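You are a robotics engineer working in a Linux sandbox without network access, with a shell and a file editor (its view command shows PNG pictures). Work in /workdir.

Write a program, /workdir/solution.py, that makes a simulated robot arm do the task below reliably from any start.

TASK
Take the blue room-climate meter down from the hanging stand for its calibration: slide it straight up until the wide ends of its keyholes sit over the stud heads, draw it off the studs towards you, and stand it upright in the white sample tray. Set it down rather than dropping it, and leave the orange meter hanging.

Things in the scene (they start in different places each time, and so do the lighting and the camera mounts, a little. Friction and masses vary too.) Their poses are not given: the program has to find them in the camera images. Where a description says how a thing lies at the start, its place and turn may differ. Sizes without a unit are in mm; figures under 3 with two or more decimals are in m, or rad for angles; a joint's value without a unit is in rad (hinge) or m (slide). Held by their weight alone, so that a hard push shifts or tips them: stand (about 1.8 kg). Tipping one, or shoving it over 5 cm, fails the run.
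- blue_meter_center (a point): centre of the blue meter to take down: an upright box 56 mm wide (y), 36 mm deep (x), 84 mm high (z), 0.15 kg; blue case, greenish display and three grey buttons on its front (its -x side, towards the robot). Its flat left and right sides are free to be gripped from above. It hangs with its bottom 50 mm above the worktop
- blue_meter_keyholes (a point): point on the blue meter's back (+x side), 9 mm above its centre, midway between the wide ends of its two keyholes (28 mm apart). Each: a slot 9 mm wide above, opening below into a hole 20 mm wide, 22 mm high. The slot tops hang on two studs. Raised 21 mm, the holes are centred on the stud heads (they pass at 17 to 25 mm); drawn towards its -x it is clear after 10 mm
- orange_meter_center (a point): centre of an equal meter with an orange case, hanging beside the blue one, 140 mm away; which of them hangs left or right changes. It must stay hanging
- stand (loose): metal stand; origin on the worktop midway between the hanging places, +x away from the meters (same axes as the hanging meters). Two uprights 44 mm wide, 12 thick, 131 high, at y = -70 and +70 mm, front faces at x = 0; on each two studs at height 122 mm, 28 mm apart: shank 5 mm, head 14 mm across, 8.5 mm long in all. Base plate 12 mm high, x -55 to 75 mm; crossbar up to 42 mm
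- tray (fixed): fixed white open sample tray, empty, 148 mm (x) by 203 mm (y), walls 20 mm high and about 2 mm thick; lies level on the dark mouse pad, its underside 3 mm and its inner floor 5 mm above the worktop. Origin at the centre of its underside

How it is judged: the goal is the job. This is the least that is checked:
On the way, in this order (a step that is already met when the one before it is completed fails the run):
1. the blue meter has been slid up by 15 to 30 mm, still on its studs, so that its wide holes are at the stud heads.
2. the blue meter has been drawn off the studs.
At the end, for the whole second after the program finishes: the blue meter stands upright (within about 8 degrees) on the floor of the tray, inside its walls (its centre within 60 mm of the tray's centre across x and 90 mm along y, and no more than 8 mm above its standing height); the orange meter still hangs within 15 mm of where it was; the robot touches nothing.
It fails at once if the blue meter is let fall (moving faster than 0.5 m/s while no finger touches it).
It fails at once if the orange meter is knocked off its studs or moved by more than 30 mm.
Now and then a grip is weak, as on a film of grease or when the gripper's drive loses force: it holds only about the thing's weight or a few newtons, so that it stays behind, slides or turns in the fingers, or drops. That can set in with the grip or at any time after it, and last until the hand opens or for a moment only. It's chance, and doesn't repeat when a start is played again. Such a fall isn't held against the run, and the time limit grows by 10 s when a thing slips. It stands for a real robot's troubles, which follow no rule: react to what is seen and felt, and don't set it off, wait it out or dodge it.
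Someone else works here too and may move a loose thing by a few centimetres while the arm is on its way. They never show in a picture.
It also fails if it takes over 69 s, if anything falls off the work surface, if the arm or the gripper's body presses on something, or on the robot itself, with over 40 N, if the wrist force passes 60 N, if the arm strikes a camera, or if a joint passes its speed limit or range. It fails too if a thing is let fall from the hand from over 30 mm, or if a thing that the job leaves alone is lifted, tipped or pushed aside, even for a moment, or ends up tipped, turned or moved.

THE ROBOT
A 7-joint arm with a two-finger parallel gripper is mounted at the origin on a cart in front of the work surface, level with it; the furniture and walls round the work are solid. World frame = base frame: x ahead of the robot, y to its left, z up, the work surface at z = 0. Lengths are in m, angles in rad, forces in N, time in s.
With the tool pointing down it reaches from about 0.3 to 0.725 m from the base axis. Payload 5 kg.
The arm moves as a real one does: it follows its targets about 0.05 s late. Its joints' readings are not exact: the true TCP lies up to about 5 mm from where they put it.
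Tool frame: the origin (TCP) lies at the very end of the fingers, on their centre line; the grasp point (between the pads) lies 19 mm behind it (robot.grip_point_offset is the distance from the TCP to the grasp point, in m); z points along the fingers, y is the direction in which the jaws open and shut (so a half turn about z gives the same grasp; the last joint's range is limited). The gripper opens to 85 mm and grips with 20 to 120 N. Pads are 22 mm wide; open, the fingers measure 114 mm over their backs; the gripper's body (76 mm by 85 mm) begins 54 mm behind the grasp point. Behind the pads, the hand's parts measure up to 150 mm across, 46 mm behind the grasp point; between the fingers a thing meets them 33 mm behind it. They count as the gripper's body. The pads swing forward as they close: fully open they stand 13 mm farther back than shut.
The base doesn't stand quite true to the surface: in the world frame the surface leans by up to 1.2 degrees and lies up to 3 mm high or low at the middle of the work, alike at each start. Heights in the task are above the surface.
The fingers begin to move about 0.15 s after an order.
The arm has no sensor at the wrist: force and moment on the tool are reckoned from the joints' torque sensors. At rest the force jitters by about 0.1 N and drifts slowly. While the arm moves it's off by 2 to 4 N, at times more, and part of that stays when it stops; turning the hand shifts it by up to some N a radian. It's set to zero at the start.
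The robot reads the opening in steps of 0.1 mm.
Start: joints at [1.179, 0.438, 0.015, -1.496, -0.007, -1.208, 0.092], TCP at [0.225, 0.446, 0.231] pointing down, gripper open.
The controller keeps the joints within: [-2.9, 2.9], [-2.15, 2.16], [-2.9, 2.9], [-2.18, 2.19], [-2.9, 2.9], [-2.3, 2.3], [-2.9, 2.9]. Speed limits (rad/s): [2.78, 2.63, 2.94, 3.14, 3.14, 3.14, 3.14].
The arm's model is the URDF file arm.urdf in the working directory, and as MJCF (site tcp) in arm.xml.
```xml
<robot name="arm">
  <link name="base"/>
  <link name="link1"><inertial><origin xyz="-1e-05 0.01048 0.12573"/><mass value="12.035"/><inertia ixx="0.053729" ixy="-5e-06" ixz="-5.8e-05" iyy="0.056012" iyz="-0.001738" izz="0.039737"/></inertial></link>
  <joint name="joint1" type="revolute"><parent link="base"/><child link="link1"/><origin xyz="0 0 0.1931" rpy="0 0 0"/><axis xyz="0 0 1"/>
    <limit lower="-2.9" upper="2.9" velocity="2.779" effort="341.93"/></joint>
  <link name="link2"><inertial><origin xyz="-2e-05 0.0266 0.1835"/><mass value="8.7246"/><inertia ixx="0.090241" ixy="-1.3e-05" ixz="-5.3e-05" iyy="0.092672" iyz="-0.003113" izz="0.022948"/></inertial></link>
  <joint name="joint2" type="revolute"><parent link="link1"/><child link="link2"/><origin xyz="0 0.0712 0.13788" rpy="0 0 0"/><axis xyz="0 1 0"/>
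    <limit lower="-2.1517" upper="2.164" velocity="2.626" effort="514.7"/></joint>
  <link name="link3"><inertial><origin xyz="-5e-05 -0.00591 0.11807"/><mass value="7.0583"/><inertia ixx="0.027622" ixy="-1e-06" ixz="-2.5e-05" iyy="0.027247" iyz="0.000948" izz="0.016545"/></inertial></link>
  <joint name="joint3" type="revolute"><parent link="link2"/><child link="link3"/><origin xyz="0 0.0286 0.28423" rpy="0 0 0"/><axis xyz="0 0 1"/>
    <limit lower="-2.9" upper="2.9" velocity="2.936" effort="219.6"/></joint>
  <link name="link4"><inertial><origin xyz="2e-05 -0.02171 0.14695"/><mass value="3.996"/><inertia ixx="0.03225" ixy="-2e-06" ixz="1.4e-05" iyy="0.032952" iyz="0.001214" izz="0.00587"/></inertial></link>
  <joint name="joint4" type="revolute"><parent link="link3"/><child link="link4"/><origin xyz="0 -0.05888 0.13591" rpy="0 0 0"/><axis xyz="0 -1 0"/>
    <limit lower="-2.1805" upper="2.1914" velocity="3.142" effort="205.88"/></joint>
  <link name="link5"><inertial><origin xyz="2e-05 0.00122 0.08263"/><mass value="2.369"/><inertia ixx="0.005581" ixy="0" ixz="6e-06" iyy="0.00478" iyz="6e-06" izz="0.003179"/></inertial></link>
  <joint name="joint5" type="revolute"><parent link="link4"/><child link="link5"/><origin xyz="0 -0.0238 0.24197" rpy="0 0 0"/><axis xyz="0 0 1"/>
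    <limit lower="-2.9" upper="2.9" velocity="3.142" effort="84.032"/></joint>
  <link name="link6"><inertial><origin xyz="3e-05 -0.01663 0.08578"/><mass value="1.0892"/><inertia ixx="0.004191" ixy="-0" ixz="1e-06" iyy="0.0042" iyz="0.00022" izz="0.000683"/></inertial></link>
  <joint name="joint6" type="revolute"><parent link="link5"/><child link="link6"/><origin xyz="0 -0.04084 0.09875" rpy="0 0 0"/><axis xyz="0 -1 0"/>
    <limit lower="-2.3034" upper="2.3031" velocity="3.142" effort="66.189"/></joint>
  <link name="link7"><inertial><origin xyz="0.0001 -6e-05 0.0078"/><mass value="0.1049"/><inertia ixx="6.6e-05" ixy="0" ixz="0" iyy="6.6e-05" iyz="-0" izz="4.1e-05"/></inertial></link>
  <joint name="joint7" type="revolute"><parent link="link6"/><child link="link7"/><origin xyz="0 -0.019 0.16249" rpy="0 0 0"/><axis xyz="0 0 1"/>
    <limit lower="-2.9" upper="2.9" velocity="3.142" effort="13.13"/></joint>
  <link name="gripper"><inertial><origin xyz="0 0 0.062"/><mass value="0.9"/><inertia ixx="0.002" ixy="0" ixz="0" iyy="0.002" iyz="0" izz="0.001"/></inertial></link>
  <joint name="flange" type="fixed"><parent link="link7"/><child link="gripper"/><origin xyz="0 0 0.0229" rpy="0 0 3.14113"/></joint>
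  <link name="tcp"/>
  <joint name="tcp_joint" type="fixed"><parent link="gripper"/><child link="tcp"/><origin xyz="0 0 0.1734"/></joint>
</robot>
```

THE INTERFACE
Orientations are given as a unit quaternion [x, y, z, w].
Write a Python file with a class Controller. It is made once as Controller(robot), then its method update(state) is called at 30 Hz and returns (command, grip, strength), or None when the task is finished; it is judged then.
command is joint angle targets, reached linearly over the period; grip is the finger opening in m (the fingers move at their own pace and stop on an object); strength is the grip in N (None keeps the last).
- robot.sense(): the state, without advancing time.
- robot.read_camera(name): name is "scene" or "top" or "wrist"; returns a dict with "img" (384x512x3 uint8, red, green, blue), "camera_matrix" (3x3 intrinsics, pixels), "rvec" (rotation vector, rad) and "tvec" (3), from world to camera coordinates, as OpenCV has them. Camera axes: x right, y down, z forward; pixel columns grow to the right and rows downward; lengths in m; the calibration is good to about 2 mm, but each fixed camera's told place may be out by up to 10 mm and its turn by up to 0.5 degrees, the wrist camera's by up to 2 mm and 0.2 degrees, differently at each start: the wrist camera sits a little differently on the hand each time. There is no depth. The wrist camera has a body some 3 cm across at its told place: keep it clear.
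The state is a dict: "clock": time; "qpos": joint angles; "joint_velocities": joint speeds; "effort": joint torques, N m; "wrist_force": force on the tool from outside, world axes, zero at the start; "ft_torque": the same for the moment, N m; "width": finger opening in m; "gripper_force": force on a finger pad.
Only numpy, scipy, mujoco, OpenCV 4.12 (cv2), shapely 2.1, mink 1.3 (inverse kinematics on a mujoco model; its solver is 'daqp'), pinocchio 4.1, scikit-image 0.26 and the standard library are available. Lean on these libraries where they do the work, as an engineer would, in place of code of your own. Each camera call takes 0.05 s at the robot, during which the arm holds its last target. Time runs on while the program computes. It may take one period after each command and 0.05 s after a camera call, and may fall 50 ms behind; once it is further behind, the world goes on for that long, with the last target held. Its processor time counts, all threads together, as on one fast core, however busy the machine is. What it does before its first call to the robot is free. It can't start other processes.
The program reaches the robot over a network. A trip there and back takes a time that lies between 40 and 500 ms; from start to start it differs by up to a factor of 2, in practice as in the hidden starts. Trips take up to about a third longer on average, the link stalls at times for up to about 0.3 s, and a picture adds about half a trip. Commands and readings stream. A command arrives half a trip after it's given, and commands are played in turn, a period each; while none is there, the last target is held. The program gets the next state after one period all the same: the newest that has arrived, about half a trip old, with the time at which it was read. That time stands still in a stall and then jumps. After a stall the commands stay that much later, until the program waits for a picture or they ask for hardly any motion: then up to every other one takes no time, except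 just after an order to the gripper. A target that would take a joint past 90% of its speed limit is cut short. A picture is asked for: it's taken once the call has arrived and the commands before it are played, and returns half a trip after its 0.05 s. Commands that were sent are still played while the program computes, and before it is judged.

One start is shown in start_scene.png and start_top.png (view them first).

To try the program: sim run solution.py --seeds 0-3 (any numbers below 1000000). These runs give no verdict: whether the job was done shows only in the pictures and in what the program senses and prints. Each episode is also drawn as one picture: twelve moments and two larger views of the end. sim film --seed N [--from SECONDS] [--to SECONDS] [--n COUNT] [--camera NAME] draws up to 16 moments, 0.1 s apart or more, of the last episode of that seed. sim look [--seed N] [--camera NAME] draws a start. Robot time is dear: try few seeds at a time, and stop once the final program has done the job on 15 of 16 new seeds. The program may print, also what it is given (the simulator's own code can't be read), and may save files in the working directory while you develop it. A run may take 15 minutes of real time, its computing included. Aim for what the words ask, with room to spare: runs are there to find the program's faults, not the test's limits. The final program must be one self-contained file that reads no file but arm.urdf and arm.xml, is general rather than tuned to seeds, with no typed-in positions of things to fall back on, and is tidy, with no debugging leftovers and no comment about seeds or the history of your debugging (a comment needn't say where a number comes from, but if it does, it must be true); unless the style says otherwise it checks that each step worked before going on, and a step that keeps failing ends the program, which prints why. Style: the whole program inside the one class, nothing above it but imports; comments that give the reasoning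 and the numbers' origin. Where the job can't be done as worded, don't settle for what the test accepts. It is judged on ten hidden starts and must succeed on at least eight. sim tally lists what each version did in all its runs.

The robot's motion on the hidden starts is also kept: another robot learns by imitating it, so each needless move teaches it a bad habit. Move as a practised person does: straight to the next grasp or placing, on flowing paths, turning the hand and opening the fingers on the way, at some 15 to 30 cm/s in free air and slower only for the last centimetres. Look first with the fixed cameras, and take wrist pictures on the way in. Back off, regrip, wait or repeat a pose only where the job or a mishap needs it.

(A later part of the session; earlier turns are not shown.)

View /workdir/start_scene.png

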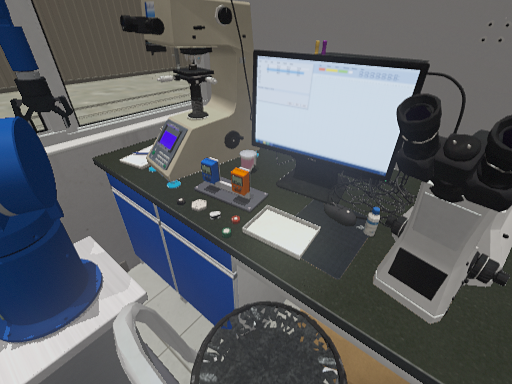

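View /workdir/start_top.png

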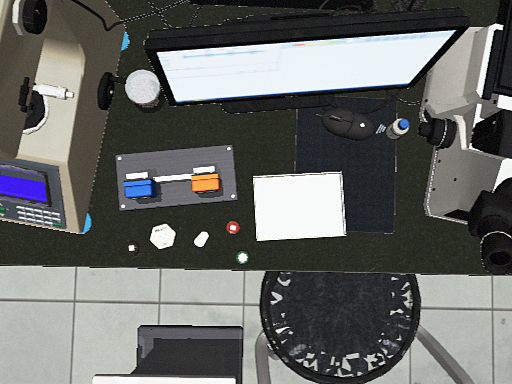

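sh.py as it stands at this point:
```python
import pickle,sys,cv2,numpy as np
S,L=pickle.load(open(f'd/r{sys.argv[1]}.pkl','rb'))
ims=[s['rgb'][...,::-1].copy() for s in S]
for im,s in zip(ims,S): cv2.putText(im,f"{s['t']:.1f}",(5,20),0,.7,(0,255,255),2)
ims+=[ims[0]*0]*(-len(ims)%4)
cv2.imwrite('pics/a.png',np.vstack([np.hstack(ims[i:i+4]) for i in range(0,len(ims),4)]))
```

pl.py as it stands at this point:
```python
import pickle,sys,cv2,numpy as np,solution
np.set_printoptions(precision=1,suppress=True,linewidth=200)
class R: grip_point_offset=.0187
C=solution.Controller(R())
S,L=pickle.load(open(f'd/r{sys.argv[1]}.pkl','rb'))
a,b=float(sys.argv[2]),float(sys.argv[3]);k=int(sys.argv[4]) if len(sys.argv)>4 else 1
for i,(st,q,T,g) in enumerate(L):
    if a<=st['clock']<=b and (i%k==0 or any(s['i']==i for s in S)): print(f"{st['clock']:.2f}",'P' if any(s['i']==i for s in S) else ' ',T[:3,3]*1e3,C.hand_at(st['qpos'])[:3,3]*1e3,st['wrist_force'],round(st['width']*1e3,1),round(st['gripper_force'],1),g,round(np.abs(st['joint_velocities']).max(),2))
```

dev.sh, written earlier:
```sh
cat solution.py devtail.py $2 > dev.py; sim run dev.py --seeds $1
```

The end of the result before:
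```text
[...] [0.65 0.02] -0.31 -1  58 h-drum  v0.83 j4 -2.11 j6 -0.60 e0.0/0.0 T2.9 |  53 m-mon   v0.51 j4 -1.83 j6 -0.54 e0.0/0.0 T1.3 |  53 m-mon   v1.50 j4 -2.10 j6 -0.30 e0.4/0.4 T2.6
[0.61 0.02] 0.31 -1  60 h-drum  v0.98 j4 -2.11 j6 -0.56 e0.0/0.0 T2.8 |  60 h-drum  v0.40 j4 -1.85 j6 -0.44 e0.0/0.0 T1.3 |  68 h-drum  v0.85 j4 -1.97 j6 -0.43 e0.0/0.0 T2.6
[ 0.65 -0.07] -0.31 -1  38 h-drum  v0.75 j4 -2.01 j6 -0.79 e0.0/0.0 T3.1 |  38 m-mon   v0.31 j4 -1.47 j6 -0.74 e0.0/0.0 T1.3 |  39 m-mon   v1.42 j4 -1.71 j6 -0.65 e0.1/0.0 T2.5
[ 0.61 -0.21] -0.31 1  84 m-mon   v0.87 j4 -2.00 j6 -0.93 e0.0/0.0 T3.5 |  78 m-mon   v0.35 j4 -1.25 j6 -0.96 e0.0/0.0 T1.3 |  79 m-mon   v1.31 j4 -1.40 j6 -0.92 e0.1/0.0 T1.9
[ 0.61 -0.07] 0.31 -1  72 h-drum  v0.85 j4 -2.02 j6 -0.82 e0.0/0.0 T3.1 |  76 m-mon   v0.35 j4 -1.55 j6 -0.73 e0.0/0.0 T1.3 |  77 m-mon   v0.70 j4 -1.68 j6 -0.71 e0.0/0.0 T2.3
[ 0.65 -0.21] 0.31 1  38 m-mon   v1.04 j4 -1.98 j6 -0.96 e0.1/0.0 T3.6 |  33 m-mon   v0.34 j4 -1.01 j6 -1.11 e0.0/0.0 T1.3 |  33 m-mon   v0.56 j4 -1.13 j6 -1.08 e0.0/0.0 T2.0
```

```bash
cd /workdir; sh dev.sh 2-9 | grep -v drawn
```

```text
seed 2: ran (13.59 s)
  peaks (forces smoothed over 0.04 s; joint_speed as a share of its limit): {'wrist_N': 27.03, 'joint_speed': 0.47}
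  printed:
    log 1799221845_939
    0.00 top [621.7  59.4  92. ] [-14.1   0.    0. ] None
    2.79 meter [612.2  60.5  86.9] [-14.2   0.    0. ] 0.9279279279279279
    4.48 meter [611.9  58.9  87.2] [-14.2   0.    0. ] 0.7704918032786885
    5.48 meter [614.3  60.2 110. ] [-14.2  -1.8   0. ] 0.9508196721311475
    5.48 meter [613.   60.5 109.3] [-14.2  -0.1   0. ] 0.9344262295081968
    pushed -1.5 slip [-0. -0.  0.]
    raised 20.4
    8.68 meter [ 526.  -402.    78.6] [-1.6 -3.  -0. ] 0.9177215189873418
    8.68 meter [ 523.8 -402.1   77.2] [-1.6  0.  -0. ] 0.879746835443038
    carried slip [-0.3  0.1  0.6] 0.0
    10.61 touch [ 523.  -404.6   42.4] [-1.8 -0.  -0. ] 0.042347857244315265
    12.01 meter [ 526.4 -404.9   42.3] [-1.8  0.   0. ] 1.0
    Done
seed 3: ran (4.91 s)
  peaks (forces smoothed over 0.04 s; joint_speed as a share of its limit): {'wrist_N': 1.26, 'joint_speed': 0.3}
  printed:
    log 1799221845_179
    0.00 top [575.4 -67.5  92. ] [2.9 0.  0. ] None
    3.17 meter [574.  -54.5  81.8] [2. 0. 0.] 0.4830508474576271
    Giving up: not seen
seed 4: ran (14.1 s)
  peaks (forces smoothed over 0.04 s; joint_speed as a share of its limit): {'wrist_N': 19.69, 'joint_speed': 0.35}
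  printed:
    log 1799221845_860
    0.00 top [552.1  20.6  92. ] [15.6  0.   0. ] None
    2.80 meter [560.3  22.5  86.6] [16.4  0.   0. ] 1.0
    4.78 meter [560.7  21.2  86.4] [16.4  0.   0. ] 0.9324324324324325
    5.89 meter [561.3  22.8 108.5] [16.4 -1.2 -0. ] 0.8653846153846154
    5.89 meter [560.3  22.5 107.9] [16.4  0.  -0. ] 0.8653846153846154
    pushed -1.4 slip [ 0. -0.  0.]
    raised 21.5
    9.03 meter [ 516.2 -426.9   76.9] [ 9.1 -1.7  0.2] 0.9271523178807947
    9.03 meter [ 514.9 -427.2   76.1] [ 9.1 -0.1  0.2] 0.9006622516556292
    carried slip [-0.3  0.   0.4] 0.0
    10.97 touch [ 515.8 -427.9   42. ] [ 9.2 -0.  -0. ] 0.04143976644242381
    12.43 meter [ 517.8 -427.6   41. ] [9.4 0.  0. ] 0.9251700680272109
    Done
seed 5: ran (14.42 s)
  peaks (forces smoothed over 0.04 s; joint_speed as a share of its limit): {'wrist_N': 28.49, 'joint_speed': 0.47}
  printed:
    log 1799221845_878
    0.00 top [627.9 -10.5  92. ] [-8.  0.  0.] None
    3.10 meter [631.3  -7.4  88.6] [-7.4  0.   0. ] 1.0
    5.03 meter [631.2  -8.6  88.4] [-7.4  0.   0. ] 0.9333333333333333
    6.07 meter [632.   -8.  110.2] [-7.5 -1.1 -0. ] 0.92
    6.07 meter [631.3  -8.  109.7] [-7.5  0.  -0. ] 0.9266666666666666
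    pushed -1.2 slip [ 0. -0. -0.]
    raised 21.3
    9.18 meter [ 578.1 -413.2   79.9] [ 8.9 -2.2 -0.1] 0.9266666666666666
    9.18 meter [ 576.5 -413.5   79. ] [ 8.9  0.  -0.1] 0.92
    carried slip [-0.3  0.   0.5] 0.0
    11.24 touch [ 576.2 -414.6   43.7] [ 8.8 -0.   0. ] 0.04339145511229585
    12.70 meter [ 578.5 -414.3   43.6] [9. 0. 0.] 0.954248366013072
    Done
seed 6: ran (14.09 s)
  peaks (forces smoothed over 0.04 s; joint_speed as a share of its limit): {'wrist_N': 37.16, 'joint_speed': 0.47}
  printed:
    log 1799221849_131
    0.00 top [605.4  31.9  92. ] [-3.9  0.   0. ] None
    2.92 meter [607.3  37.6  89.9] [-4.2  0.   0. ] 1.0
    4.82 meter [607.4  35.6  89.9] [-4.2  0.   0. ] 0.9668874172185431
    5.88 meter [607.6  37.6 111.4] [-4.2 -0.   0. ] 0.9666666666666667
    5.88 meter [607.6  37.6 111.4] [-4.2 -0.   0. ] 0.9666666666666667
    pushed -2.0 slip [ 0.  -0.  -0.1]
    raised 21.6
    8.86 meter [ 542.3 -339.5   80.1] [ 7.8 -1.7  0.1] 0.864
    8.86 meter [ 540.9 -339.7   79.3] [7.8 0.2 0.1] 0.824
    carried slip [-0.4  0.   0.7] 0.0
    10.95 touch [ 543.1 -340.5   44.8] [ 7.7 -0.  -0. ] 0.04489023155996279
    12.38 meter [ 545.2 -340.4   44.4] [7.9 0.  0. ] 0.9931972789115646
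    Done
seed 7: ran (19.94 s)
  peaks (forces smoothed over 0.04 s; joint_speed as a share of its limit): {'wrist_N': 21.15, 'joint_speed': 0.32}
  printed:
    log 1799221856_257
    0.00 top [ 551.8 -183.4   92. ] [-9.1  0.   0. ] None
    3.45 meter [ 550.7 -180.2   87.3] [-9.4  0.   0. ] 1.0
    5.31 meter [ 550.  -181.3   86.6] [-9.4  0.   0. ] 0.8657718120805369
    6.36 meter [ 556.3 -180.4  109.1] [-9.4 -1.   0. ] 1.0
    6.36 meter [ 555.4 -180.3  108.6] [-9.4 -0.   0. ] 1.0
    pushed -1.2 slip [ 5.3 -0.4  0.1]
    7.97 touch [ 555.9 -179.9   88.7] [-9.4  0.   0. ] 0.08664840746683253
    9.43 meter [ 555.3 -180.    87.3] [-8.3  0.   0. ] 0.9931506849315068
    9.43 meter [ 555.3 -180.    87.2] [-8.3  0.   0. ] 0.993103448275862
    11.71 meter [ 554.5 -181.8   86.7] [-8.3  0.   0. ] 0.8866666666666667
    12.82 meter [ 556.8 -181.7  110. ] [-8.4 -2.2  0. ] 0.9664429530201343
    12.82 meter [ 554.4 -181.6  108.3] [-8.4 -0.   0. ] 0.912751677852349
    pushed -1.9 slip [ 0.1 -0.  -0.1]
    raised 21.5
    15.22 meter [ 572.9 -400.1   80.5] [ 0.2 -2.4 -0.2] 0.9662162162162162
    15.22 meter [ 570.4 -400.4   78.6] [ 0.1 -0.1 -0.2] 0.8851351351351351
    carried slip [-0.1  0.   0.1] 0.0
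    16.77 touch [ 570.8 -397.7   46.5] [0.3 0.  0. ] 0.04183683109978853
    18.24 meter [ 574.  -397.9   43.6] [0.3 0.  0. ] 0.9797297297297297
    Done
seed 8: ran (14.28 s)
  peaks (forces smoothed over 0.04 s; joint_speed as a share of its limit): {'wrist_N': 22.22, 'joint_speed': 0.28}
  printed:
    log 1799221856_569
    0.00 top [ 546.7 -156.5   92. ] [9.7 0.  0. ] None
    3.38 meter [ 547.2 -148.7   87. ] [9.9 0.  0. ] 1.0
    5.60 meter [ 546.9 -150.    86.5] [9.9 0.  0. ] 0.9183673469387755
    6.68 meter [ 549.2 -147.7  109.5] [ 9.9 -2.4  0.1] 0.9726027397260274
    6.68 meter [ 546.8 -148.4  107.6] [ 9.9 -0.1  0.1] 0.910958904109589
    pushed -1.2 slip [-0.   0.   0.1]
    raised 21.2
    9.08 meter [ 547.2 -375.9   79.2] [ 6.7 -2.3  0.1] 0.9591836734693877
    9.08 meter [ 544.7 -376.5   77.3] [6.7 0.1 0.1] 0.891156462585034
    carried slip [-0.  -0.   0.1] 0.0
    11.06 touch [ 547.2 -373.7   43. ] [ 7. -0.  0.] 0.04153549629237403
    12.53 meter [ 551.2 -373.2   43.3] [6.8 0.  0. ] 0.9664429530201343
    Done
seed 9: ran (14.22 s)
  peaks (forces smoothed over 0.04 s; joint_speed as a share of its limit): {'wrist_N': 26.95, 'joint_speed': 0.3}
  printed:
    log 1799221857_647
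    0.00 top [ 660.4 -129.5   92. ] [8.3 0.  0. ] None
    3.56 meter [ 652.7 -131.6   88.1] [9.5 0.  0. ] 1.0
    5.45 meter [ 653.  -133.5   88.9] [9.5 0.  0. ] 0.7919463087248322
    6.51 meter [ 653.9 -130.9  110.6] [ 9.6 -1.4  0. ] 0.9333333333333333
    6.51 meter [ 652.4 -131.1  109.6] [9.6 0.  0. ] 0.8888888888888888
    pushed -2.0 slip [-0. -0.  0.]
    raised 21.1
    8.87 meter [ 545.3 -324.9   77.4] [10.6 -1.4  0.2] 0.9383561643835616
    8.87 meter [ 543.8 -325.3   76.3] [10.6  0.2  0.2] 0.8904109589041096
    carried slip [-0.2  0.   0.4] 0.0
    11.04 touch [ 545.7 -324.2   43.3] [10.8  0.  -0. ] 0.04394318892566537
    12.52 meter [ 547.9 -324.    42.5] [11.1  0.   0. ] 0.9849624060150376
    Done
8 run
```

```bash
cd /workdir; python sh.py 1799221845_179; cp pics/a.png pics/b.png; python sh.py 1799221856_257;  python pl.py 1799221856_257 4.5 9 2; python pl.py 1799221849_131 4.3 11.4 2
```

View /workdir/pics/a.png

View /workdir/pics/b.png

```text
4.53   [ 550.6 -180.2  110.1] [ 547.8 -182.7  121.5] [-0.4 -2.5  0.2] 84.9 0.0 0.085 0.17
4.60   [ 550.7 -180.2  109.3] [ 548.2 -182.2  116.2] [-0.6 -2.6  0.3] 84.9 0.0 0.085 0.12
4.67   [ 550.7 -180.2  109.3] [ 549.2 -181.7  113.4] [-0.5 -2.2  0.5] 84.9 0.0 0.0 0.1
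4.73   [ 550.7 -180.2  109.3] [ 550.3 -181.3  111.7] [-0.4 -2.   1.1] 84.9 0.0 0.0 0.08
4.79   [ 550.7 -180.2  109.3] [ 550.7 -181.   110.5] [-0.5 -2.5  1.3] 84.9 0.0 0.0 0.04
4.87   [ 550.7 -180.2  109.3] [ 550.7 -180.7  109.7] [-0.5 -2.1  1.3] 84.9 0.0 0.0 0.01
4.92   [ 550.7 -180.2  109.3] [ 550.7 -180.6  109.6] [-0.3 -2.4  1.7] 84.9 0.0 0.0 0.0
5.00   [ 550.7 -180.2  109.3] [ 550.7 -180.5  109.6] [-0.4 -2.4  1.5] 84.5 0.0 0.0 0.02
5.07   [ 550.7 -180.2  109.3] [ 550.8 -180.3  109.6] [-0.5 -2.7  1.4] 76.1 0.0 0.0 0.0
5.13   [ 550.7 -180.2  109.3] [ 550.8 -180.3  109.6] [-0.4 -2.6  1.6] 66.9 0.0 0.0 0.0
5.19   [ 550.7 -180.2  109.3] [ 550.8 -180.3  109.6] [-0.3 -2.5  1.6] 58.6 0.0 0.0 0.0
5.27   [ 550.7 -180.2  109.3] [ 550.8 -180.3  109.6] [-1.  -2.   5.7] 55.5 55.5 0.0 0.0
5.31 P [ 550.7 -180.2  109.3] [ 550.8 -180.3  109.6] [-1.1 -2.   5.6] 55.5 55.5 0.0 0.0
5.66   [ 550.7 -180.2  109.4] [ 550.8 -180.3  109.6] [-0.8 -2.1  2.9] 55.8 18.9 0.0 0.0
5.72   [ 550.7 -180.1  110.3] [ 550.8 -180.3  109.6] [-0.9 -2.3  3. ] 55.8 18.9 0.0 0.0
5.79   [ 550.7 -180.   112.2] [ 550.8 -180.3  109.6] [-0.9 -2.3  3. ] 55.8 18.9 0.0 0.0
5.86   [ 550.8 -179.9  115.1] [ 550.8 -180.3  109.6] [-0.8 -2.2  3.1] 55.8 18.9 0.0 0.0
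5.92   [ 550.8 -179.7  118.4] [ 550.8 -180.3  109.6] [-0.7 -2.3  3. ] 55.8 18.9 0.0 0.0
5.99   [ 550.9 -179.6  121.8] [ 550.8 -180.3  109.6] [-0.7 -2.4  3. ] 55.8 18.9 0.0 0.0
6.06   [ 550.9 -179.4  125. ] [ 550.8 -180.3  109.6] [-1.  -2.1  2.9] 55.8 19.0 0.0 0.0
6.12   [ 550.9 -179.3  127.9] [ 549.  -179.7  109.5] [ 1.1 -3.3  0.5] 55.8 18.9 0.0 0.15
6.20   [ 551.  -179.2  129.7] [ 546.6 -178.6  111.4] [-0.5 -2.3 -1.1] 55.8 18.0 0.0 0.15
6.27   [ 551.  -179.1  130.5] [ 547.2 -178.4  116. ] [-0.6 -2.7 -0.6] 55.3 58.8 0.0 0.13
6.33   [ 551.  -179.1  130.6] [ 549.  -178.6  121.8] [-0.7 -2.5 -0.1] 55.3 58.8 0.0 0.15
6.36 P [ 551.  -179.1  130.6] [ 549.4 -178.6  123.8] [-3.2 -2.2 -0.2] 55.3 59.0 0.0 0.13
6.70   [ 551.  -179.1  130.5] [ 550.9 -178.9  131.1] [-3.  -2.7  0.4] 55.3 59.0 0.0 0.0
6.77   [ 551.  -179.1  130.1] [ 550.9 -178.9  131.1] [-3.  -2.5  0.3] 55.3 59.0 0.0 0.0
6.83   [ 551.  -179.1  129.1] [ 550.9 -178.9  131.1] [-3.  -2.5  0.2] 55.3 59.0 0.0 0.0
6.90   [ 551.  -179.1  127.4] [ 550.9 -178.9  131.1] [-3.3 -2.5 -0.1] 55.3 59.0 0.0 0.0
6.97   [ 551.  -179.1  125.1] [ 551.2 -178.9  131.3] [-3.1 -2.5  0.1] 55.3 59.0 0.0 0.02
7.03   [ 551.  -179.1  122.3] [ 551.3 -179.   131.4] [-3.5 -2.6  0.2] 55.3 59.0 0.0 0.0
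7.10   [ 551.  -179.1  119.4] [ 551.3 -179.   131.4] [-3.2 -2.5  0.1] 55.3 59.0 0.0 0.0
7.17   [ 551.  -179.1  117.1] [ 551.2 -179.   131.2] [-2.5 -2.7  1.1] 55.3 59.0 0.0 0.02
7.23   [ 551.  -179.1  115.5] [ 552.1 -179.2  129.8] [-5.  -2.2  1.8] 55.3 59.1 0.0 0.12
7.30   [ 551.  -179.1  114.4] [ 553.8 -179.9  127. ] [-1.9 -2.7  1.7] 55.3 59.1 0.0 0.15
7.37   [ 551.  -179.1  113.8] [ 553.5 -179.9  122.7] [-0.6 -2.5  0.8] 55.3 59.1 0.0 0.12
7.44   [ 551.  -179.1  113.2] [ 552.4 -179.6  118. ] [ 2.  -2.8  0.8] 55.3 59.1 0.0 0.07
7.50   [ 551.  -179.1  112.7] [ 551.6 -179.4  115.5] [ 1.3 -2.9  0.9] 55.3 59.1 0.0 0.04
7.58   [ 551.  -179.1  112.2] [ 551.2 -179.4  114. ] [ 1.5 -3.   1. ] 55.3 59.1 0.0 0.03
7.63   [ 551.  -179.1  111.6] [ 551.2 -179.4  113.7] [ 1.  -3.1  1. ] 55.3 59.1 0.0 0.02
7.71   [ 551.  -179.1  111.1] [ 551.2 -179.4  113.5] [ 0.5 -2.8  1.4] 55.3 59.1 0.0 0.02
7.77   [ 551.  -179.1  110.6] [ 551.3 -179.4  113.3] [ 0.3 -2.7  1.2] 55.3 59.1 0.0 0.02
7.83   [ 551.  -179.1  110. ] [ 551.3 -179.2  113. ] [-0.1 -2.6  1. ] 55.3 59.1 0.0 0.02
7.90   [ 551.  -179.1  109.5] [ 551.4 -178.7  112.2] [-0.1 -2.8  0.8] 55.3 59.1 0.0 0.02
7.97   [ 551.  -179.1  109.9] [ 551.4 -178.5  111.3] [-0.4 -2.6  5.3] 55.3 59.3 0.085 0.02
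8.03   [ 551.  -179.1  109.9] [ 551.5 -178.5  110.8] [-3.2 -1.6 17. ] 55.3 60.6 0.085 0.01
8.10   [ 551.  -179.1  109.9] [ 551.7 -178.6  110.6] [-4.8 -1.3 20.8] 55.3 61.1 0.085 0.02
8.18   [ 551.  -179.1  109.9] [ 552.1 -178.7  110.5] [-5.1 -1.6 23.2] 55.3 61.4 0.085 0.01
8.23   [ 551.  -179.1  109.9] [ 552.1 -178.7  110.5] [-2.2 -2.8 21.8] 55.3 61.5 0.085 0.0
8.30   [ 551.  -179.1  109.9] [ 552.1 -178.7  110.5] [-2.  -2.8 21.8] 55.3 61.5 0.085 0.0
8.37   [ 551.  -179.1  109.9] [ 551.7 -178.6  110.1] [-0.5 -3.   1.3] 63.6 0.0 0.085 0.01
8.43   [ 551.  -179.1  109.9] [ 551.4 -178.5  109.8] [-0.9 -3.   1.5] 72.9 0.0 0.085 0.0
8.50   [ 551.  -179.1  109.9] [ 551.3 -178.5  109.7] [-0.6 -3.2  1.3] 81.8 0.0 0.085 0.0
8.57   [ 551.  -179.1  109.9] [ 551.3 -178.5  109.6] [-0.7 -3.2  1.6] 84.9 0.0 0.085 0.0
8.63   [ 551.  -179.1  110. ] [ 551.3 -178.5  109.6] [-0.4 -3.2  1.6] 84.9 0.0 0.085 0.0
8.70   [ 550.9 -179.1  111. ] [ 551.3 -178.5  109.6] [-0.6 -3.2  1.5] 84.9 0.0 0.085 0.0
8.77   [ 550.5 -179.1  114.2] [ 551.3 -178.5  109.6] [-0.7 -3.5  1.3] 84.9 0.0 0.085 0.0
8.83   [ 549.9 -179.   120.4] [ 551.3 -178.5  109.6] [-0.7 -3.   1.5] 84.9 0.0 0.085 0.0
8.91   [ 549.  -178.8  129.6] [ 551.3 -178.5  109.6] [-0.6 -3.1  1.6] 84.9 0.0 0.085 0.0
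8.97   [ 547.8 -178.6  141.4] [ 551.3 -178.5  109.6] [-0.6 -3.3  1.4] 84.9 0.0 0.085 0.0
4.35   [607.3  37.6 111.9] [608.6  37.7 113.1] [ 2.6 -3.8  1.5] 84.9 0.0 0.0 0.01
4.42   [607.3  37.6 111.9] [608.3  37.5 112.8] [ 2.9 -4.1  1.6] 84.9 0.0 0.0 0.01
4.47   [607.3  37.6 111.9] [608.1  37.5 112.7] [ 2.9 -4.1  1.5] 84.9 0.0 0.0 0.0
4.55   [607.3  37.6 111.9] [607.9  37.5 112.6] [ 2.8 -4.2  1.6] 77.2 0.0 0.0 0.01
4.61   [607.3  37.6 111.9] [607.8  37.5 112.5] [ 2.9 -4.2  1.6] 69.4 0.0 0.0 0.0
4.67   [607.3  37.6 111.9] [607.7  37.5 112.5] [ 2.8 -4.2  1.6] 59.8 0.0 0.0 0.0
4.75   [607.3  37.6 111.9] [607.7  37.5 112.5] [ 0.1 -4.8  6.5] 55.5 54.9 0.0 0.0
4.82 P [607.3  37.6 112. ] [607.7  37.5 112.5] [ 0.4 -4.7  6.7] 55.5 54.9 0.0 0.0
5.21   [607.4  37.7 112.4] [607.7  37.5 112.5] [ 0.4 -4.7  6.6] 55.5 54.9 0.0 0.0
5.27   [607.4  37.8 113.7] [607.7  37.5 112.5] [ 0.2 -5.   6.6] 55.5 54.9 0.0 0.0
5.34   [607.4  38.  116.2] [607.7  37.5 112.5] [ 0.2 -4.7  6.5] 55.5 54.9 0.0 0.0
5.39   [607.5  38.3 119.4] [607.7  37.5 112.5] [ 0.2 -4.7  6.5] 55.5 54.9 0.0 0.0
5.47   [607.6  38.6 122.7] [607.7  37.5 112.5] [ 0.5 -4.7  6.5] 55.5 54.9 0.0 0.0
5.54   [607.7  38.8 126. ] [607.5  37.6 112.4] [ 3.7 -6.7  9.4] 55.5 54.9 0.0 0.15
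5.61   [607.7  39.1 129.2] [606.7  38.3 112. ] [  5.2 -10.   16.6] 55.5 56.0 0.0 0.2
5.67   [607.8  39.3 131.7] [605.5  38.1 112.8] [ 6.8 -4.  -1.2] 55.5 54.2 0.0 0.25
5.74   [607.8  39.5 133. ] [604.2  36.8 115.1] [ 4.8 -1.5 -2.1] 55.5 54.0 0.0 0.25
5.81   [607.8  39.5 133.4] [604.7  36.7 119.7] [ 2.  -2.8 -1.6] 55.5 54.0 0.0 0.22
5.88 P [607.8  39.5 133.5] [606.   37.2 125.2] [-1.6 -3.9 -1.7] 55.5 54.2 0.0 0.19
6.25   [607.4  39.5 133.5] [607.9  39.8 134. ] [-0.5 -4.1 -1.2] 55.5 54.3 0.0 0.0
6.33   [606.   39.6 133.5] [607.9  39.9 134. ] [-1.2 -4.2 -1.5] 55.5 54.3 0.0 0.0
6.39   [603.7  39.8 133.5] [607.9  39.7 134. ] [-0.3 -3.1 -1.3] 55.5 54.3 0.0 0.01
6.45   [601.   40.  133.5] [607.9  39.7 134.1] [-1.1 -2.8 -1.4] 55.5 54.3 0.0 0.0
6.53   [598.3  40.2 133.5] [607.9  39.7 134.1] [-1.2 -2.7 -1.6] 55.5 54.3 0.0 0.0
6.58   [595.7  40.4 133.5] [607.9  39.7 134.1] [-0.2 -2.7 -1.1] 55.5 54.3 0.0 0.01
6.66   [592.9  40.6 133.5] [605.4  39.3 133.4] [ 3.3 -3.4 -0.4] 55.5 54.3 0.0 0.14
6.72   [589.   40.9 133.5] [601.3  39.6 132.5] [ 3.3 -3.7 -0.8] 55.5 54.3 0.0 0.2
6.79   [582.7  41.3 133.5] [597.7  40.1 132.5] [ 3.  -3.4 -0.4] 55.5 54.3 0.0 0.18
6.86   [574.1  42.  133.5] [594.8  40.6 133.1] [ 3.  -3.4 -0.7] 55.5 54.3 0.0 0.15
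6.92   [565.1  41.7 133.5] [592.6  41.1 133.8] [ 3.3 -3.5 -0.2] 55.5 54.3 0.0 0.15
6.99   [557.7  38.5 133.5] [589.4  41.6 133.9] [ 3.6 -3.6 -0.2] 55.5 54.3 0.0 0.24
7.06   [552.   32.  133.5] [583.4  42.3 133.3] [ 3.3 -3.7 -0. ] 55.5 54.3 0.0 0.38
7.12   [547.8  21.9 133.5] [574.4  43.5 132.5] [ 2.6 -4.2  0. ] 55.5 54.3 0.0 0.48
7.19   [544.7   8.3 133.5] [564.4  44.8 132.3] [ 2.  -4.2  0.5] 55.5 54.3 0.0 0.46
7.26   [542.4  -8.  133.5] [556.1  44.9 133. ] [ 1.9 -3.2  0.3] 55.5 54.3 0.0 0.34
7.32   [540.6 -25.7 133.5] [551.8  42.  134.2] [ 2.1 -1.8  1.3] 55.5 54.3 0.0 0.44
7.39   [539.2 -43.6 133.5] [547.8  32.4 135. ] [ 2.3 -2.6  0.9] 55.5 54.3 0.0 0.78
7.45   [537.9 -61.6 133.5] [545.4  20.6 135. ] [ 2.3 -2.6  0.2] 55.5 54.3 0.0 1.1
7.53   [536.7 -79.6 133.5] [541.7   1.6 134. ] [ 3.7 -3.3  0.8] 55.5 54.3 0.0 1.44
7.58   [535.8 -97.5 133.5] [538.  -13.  132.4] [ 2.4 -3.8  0.1] 55.5 54.3 0.0 1.48
7.66   [ 535.3 -115.5  133.5] [534.6 -37.6 131.6] [ 2.4 -3.6  0.8] 55.5 54.3 0.0 1.49
7.72   [ 535.  -133.5  133.5] [534.2 -54.5 132.4] [ 2.5 -2.5  0.8] 55.5 54.3 0.0 1.49
7.79   [ 535.1 -151.5  133.5] [534.9 -77.2 134.5] [ 2.3 -3.8  0. ] 55.5 54.3 0.0 1.49
7.85   [ 535.4 -169.5  133.5] [535.4 -94.2 136.7] [ 2.5 -2.7  0.4] 55.5 54.3 0.0 1.49
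7.92   [ 535.8 -187.5  133.5] [ 535.2 -114.8  138.4] [ 2.5 -3.5  0.7] 55.5 54.3 0.0 1.49
7.99   [ 536.4 -205.5  133.4] [ 535.6 -132.5  139. ] [ 1.6 -3.9  0.6] 55.5 54.3 0.0 1.49
8.05   [ 537.1 -223.5  133.1] [ 536.9 -146.   139.1] [ 1.7 -3.2  0.4] 55.5 54.3 0.0 1.49
8.12   [ 537.9 -241.5  132.6] [ 539.  -163.5  139.2] [ 1.9 -3.2  0.4] 55.5 54.3 0.0 1.49
8.19   [ 538.8 -259.4  131.7] [ 540.  -181.   139.2] [ 2.4 -3.1  0.5] 55.5 54.3 0.0 1.49
8.25   [ 539.6 -277.3  130.2] [ 540.5 -197.5  139.2] [ 2.8 -3.1 -0.6] 55.5 54.3 0.0 1.48
8.32   [ 540.5 -294.8  127.8] [ 541.3 -218.5  139.2] [ 2.  -2.6  0.1] 55.5 54.3 0.0 1.46
8.39   [ 541.4 -310.5  124.5] [ 541.8 -237.8  139. ] [ 2.2 -2.4  0. ] 55.5 54.3 0.0 1.43
8.46   [ 542.1 -323.2  120.1] [ 542.1 -257.8  138.5] [ 1.5 -2.9  0.3] 55.5 54.3 0.0 1.38
8.53   [ 542.6 -332.1  114.8] [ 542.6 -276.9  137.3] [ 2.1 -2.3  0.7] 55.5 54.2 0.0 1.27
8.59   [ 542.9 -336.9  109.1] [ 541.9 -298.5  134.8] [ 2.4 -3.6  1.6] 55.5 54.2 0.0 0.79
8.66   [ 543.  -338.4  104.8] [ 541.  -316.   129.6] [ 0.9 -4.5  0.6] 55.5 54.3 0.0 0.52
8.72   [ 543.  -338.6  102.8] [ 542.3 -325.6  123.6] [ 2.4 -2.8  0.4] 55.5 54.3 0.0 0.36
8.79   [ 543.  -338.6  102.4] [ 543.1 -333.9  118. ] [ 2.2 -3.1  0.7] 55.5 54.3 0.0 0.26
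8.86 P [ 543.  -338.6  102.4] [ 542.9 -339.   112.2] [ 2.1 -4.3  0.8] 55.5 54.3 0.0 0.2
9.25   [ 543.  -338.6  102.1] [ 541.8 -336.8  102.6] [ 2.4 -2.8  0.2] 55.5 54.3 0.0 0.01
9.32   [ 543.  -338.6  101.5] [ 542.  -336.9  102.8] [ 2.1 -3.2  0.2] 55.5 54.3 0.0 0.02
9.37   [ 543.  -338.6  100.1] [ 542.4 -337.2  103.1] [ 2.4 -3.3  0.1] 55.5 54.3 0.0 0.02
9.45   [ 543.  -338.6   98.1] [ 543.3 -338.   103.5] [ 2.7 -3.5 -0.3] 55.5 54.3 0.0 0.01
9.52   [ 543.  -338.6   95.5] [ 543.5 -338.1  103.5] [ 2.5 -3.6  0.2] 55.5 54.2 0.0 0.01
9.58   [ 543.  -338.6   92.1] [ 543.7 -338.3  102.8] [ 2.8 -3.4  0.3] 55.5 54.2 0.0 0.04
9.64   [ 543.  -338.6   88.2] [ 544.  -338.4  101.6] [ 2.7 -3.5  0.4] 55.5 54.2 0.0 0.05
9.72   [ 543.  -338.6   84.3] [ 544.4 -338.7   99.2] [ 2.7 -3.4  0.1] 55.5 54.2 0.0 0.07
9.78   [ 543.  -338.6   80.8] [ 545.  -339.    96.5] [ 2.6 -3.5  0.3] 55.5 54.2 0.0 0.09
9.84   [ 543.  -338.6   77.9] [ 545.5 -339.3   93.7] [ 2.8 -3.1  0.3] 55.5 54.2 0.0 0.1
9.92   [ 543.  -338.6   75.7] [ 545.9 -340.    89.5] [ 2.4 -3.1  0.1] 55.5 54.2 0.0 0.11
9.98   [ 543.  -338.6   74.2] [ 545.  -339.9   84.8] [ 2.5 -2.7 -0.1] 55.5 54.3 0.0 0.1
10.04   [ 543.  -338.6   73.2] [ 544.  -339.3   80.7] [ 2.4 -1.7 -0.2] 55.5 54.3 0.0 0.09
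10.11   [ 543.  -338.6   72.6] [ 543.2 -338.9   77.1] [ 1.9 -1.7  0.2] 55.5 54.3 0.0 0.06
10.18   [ 543.  -338.6   72.1] [ 542.9 -338.7   74.5] [ 2.  -2.   0.8] 55.5 54.3 0.0 0.04
10.24   [ 543.  -338.6   71.5] [ 543.  -338.7   73.5] [ 2.2 -2.3  0.8] 55.5 54.3 0.0 0.03
10.32   [ 543.  -338.6   71. ] [ 543.1 -338.8   72.9] [ 2.  -2.3  0.9] 55.5 54.3 0.0 0.02
10.38   [ 543.  -338.6   70.5] [ 543.2 -338.8   72.7] [ 2.  -2.4  0.8] 55.5 54.3 0.0 0.01
10.45   [ 543.  -338.6   69.9] [ 543.3 -338.9   72.5] [ 2.  -2.3  1. ] 55.5 54.2 0.0 0.01
10.52   [ 543.  -338.6   69.4] [ 543.3 -338.9   72.1] [ 2.1 -2.2  1.2] 55.5 54.2 0.0 0.01
10.57   [ 543.  -338.6   68.9] [ 543.2 -338.8   71.6] [ 2.2 -2.4  1.1] 55.5 54.3 0.0 0.01
10.65   [ 543.  -338.6   68.3] [ 543.1 -338.7   70.8] [ 2.  -2.5  1. ] 55.5 54.3 0.0 0.02
10.72   [ 543.  -338.6   67.8] [ 543.1 -338.6   70. ] [ 1.6 -2.4  1.4] 55.5 54.3 0.0 0.01
10.77   [ 543.  -338.6   67.3] [ 543.  -338.6   69.5] [ 1.3 -2.4  1.1] 55.5 54.3 0.0 0.02
10.85   [ 543.  -338.6   66.7] [ 543.  -338.6   68.8] [ 1.6 -2.4  1.3] 55.5 54.3 0.0 0.02
10.92   [ 543.  -338.6   66.2] [ 543.  -338.6   68.3] [ 1.5 -2.4  1.2] 55.5 54.3 0.0 0.01
10.98   [ 543.  -338.6   66.9] [ 543.2 -338.6   68. ] [-0.5 -0.8 19.6] 55.5 56.3 0.085 0.01
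11.05   [ 543.  -338.6   66.9] [ 543.3 -338.6   68. ] [-2.8 -0.1 25.6] 55.5 57.0 0.085 0.03
11.12   [ 543.  -338.6   66.9] [ 543.4 -338.6   67.9] [-4.6  0.9 31. ] 55.5 57.6 0.085 0.01
11.18   [ 543.  -338.6   66.9] [ 543.4 -338.6   67.9] [-6.3  1.3 38.5] 55.5 58.5 0.085 0.0
11.25   [ 543.  -338.6   66.9] [ 543.4 -338.6   67.9] [-6.4  1.4 38.8] 55.5 58.5 0.085 0.0
11.32   [ 543.  -338.6   66.9] [ 543.4 -338.5   67.6] [ 0.4 -1.8  0.9] 59.1 0.0 0.085 0.01
11.38   [ 543.  -338.6   66.9] [ 543.4 -338.6   67.4] [ 1.7 -2.9  3.2] 68.4 0.0 0.085 0.0
```

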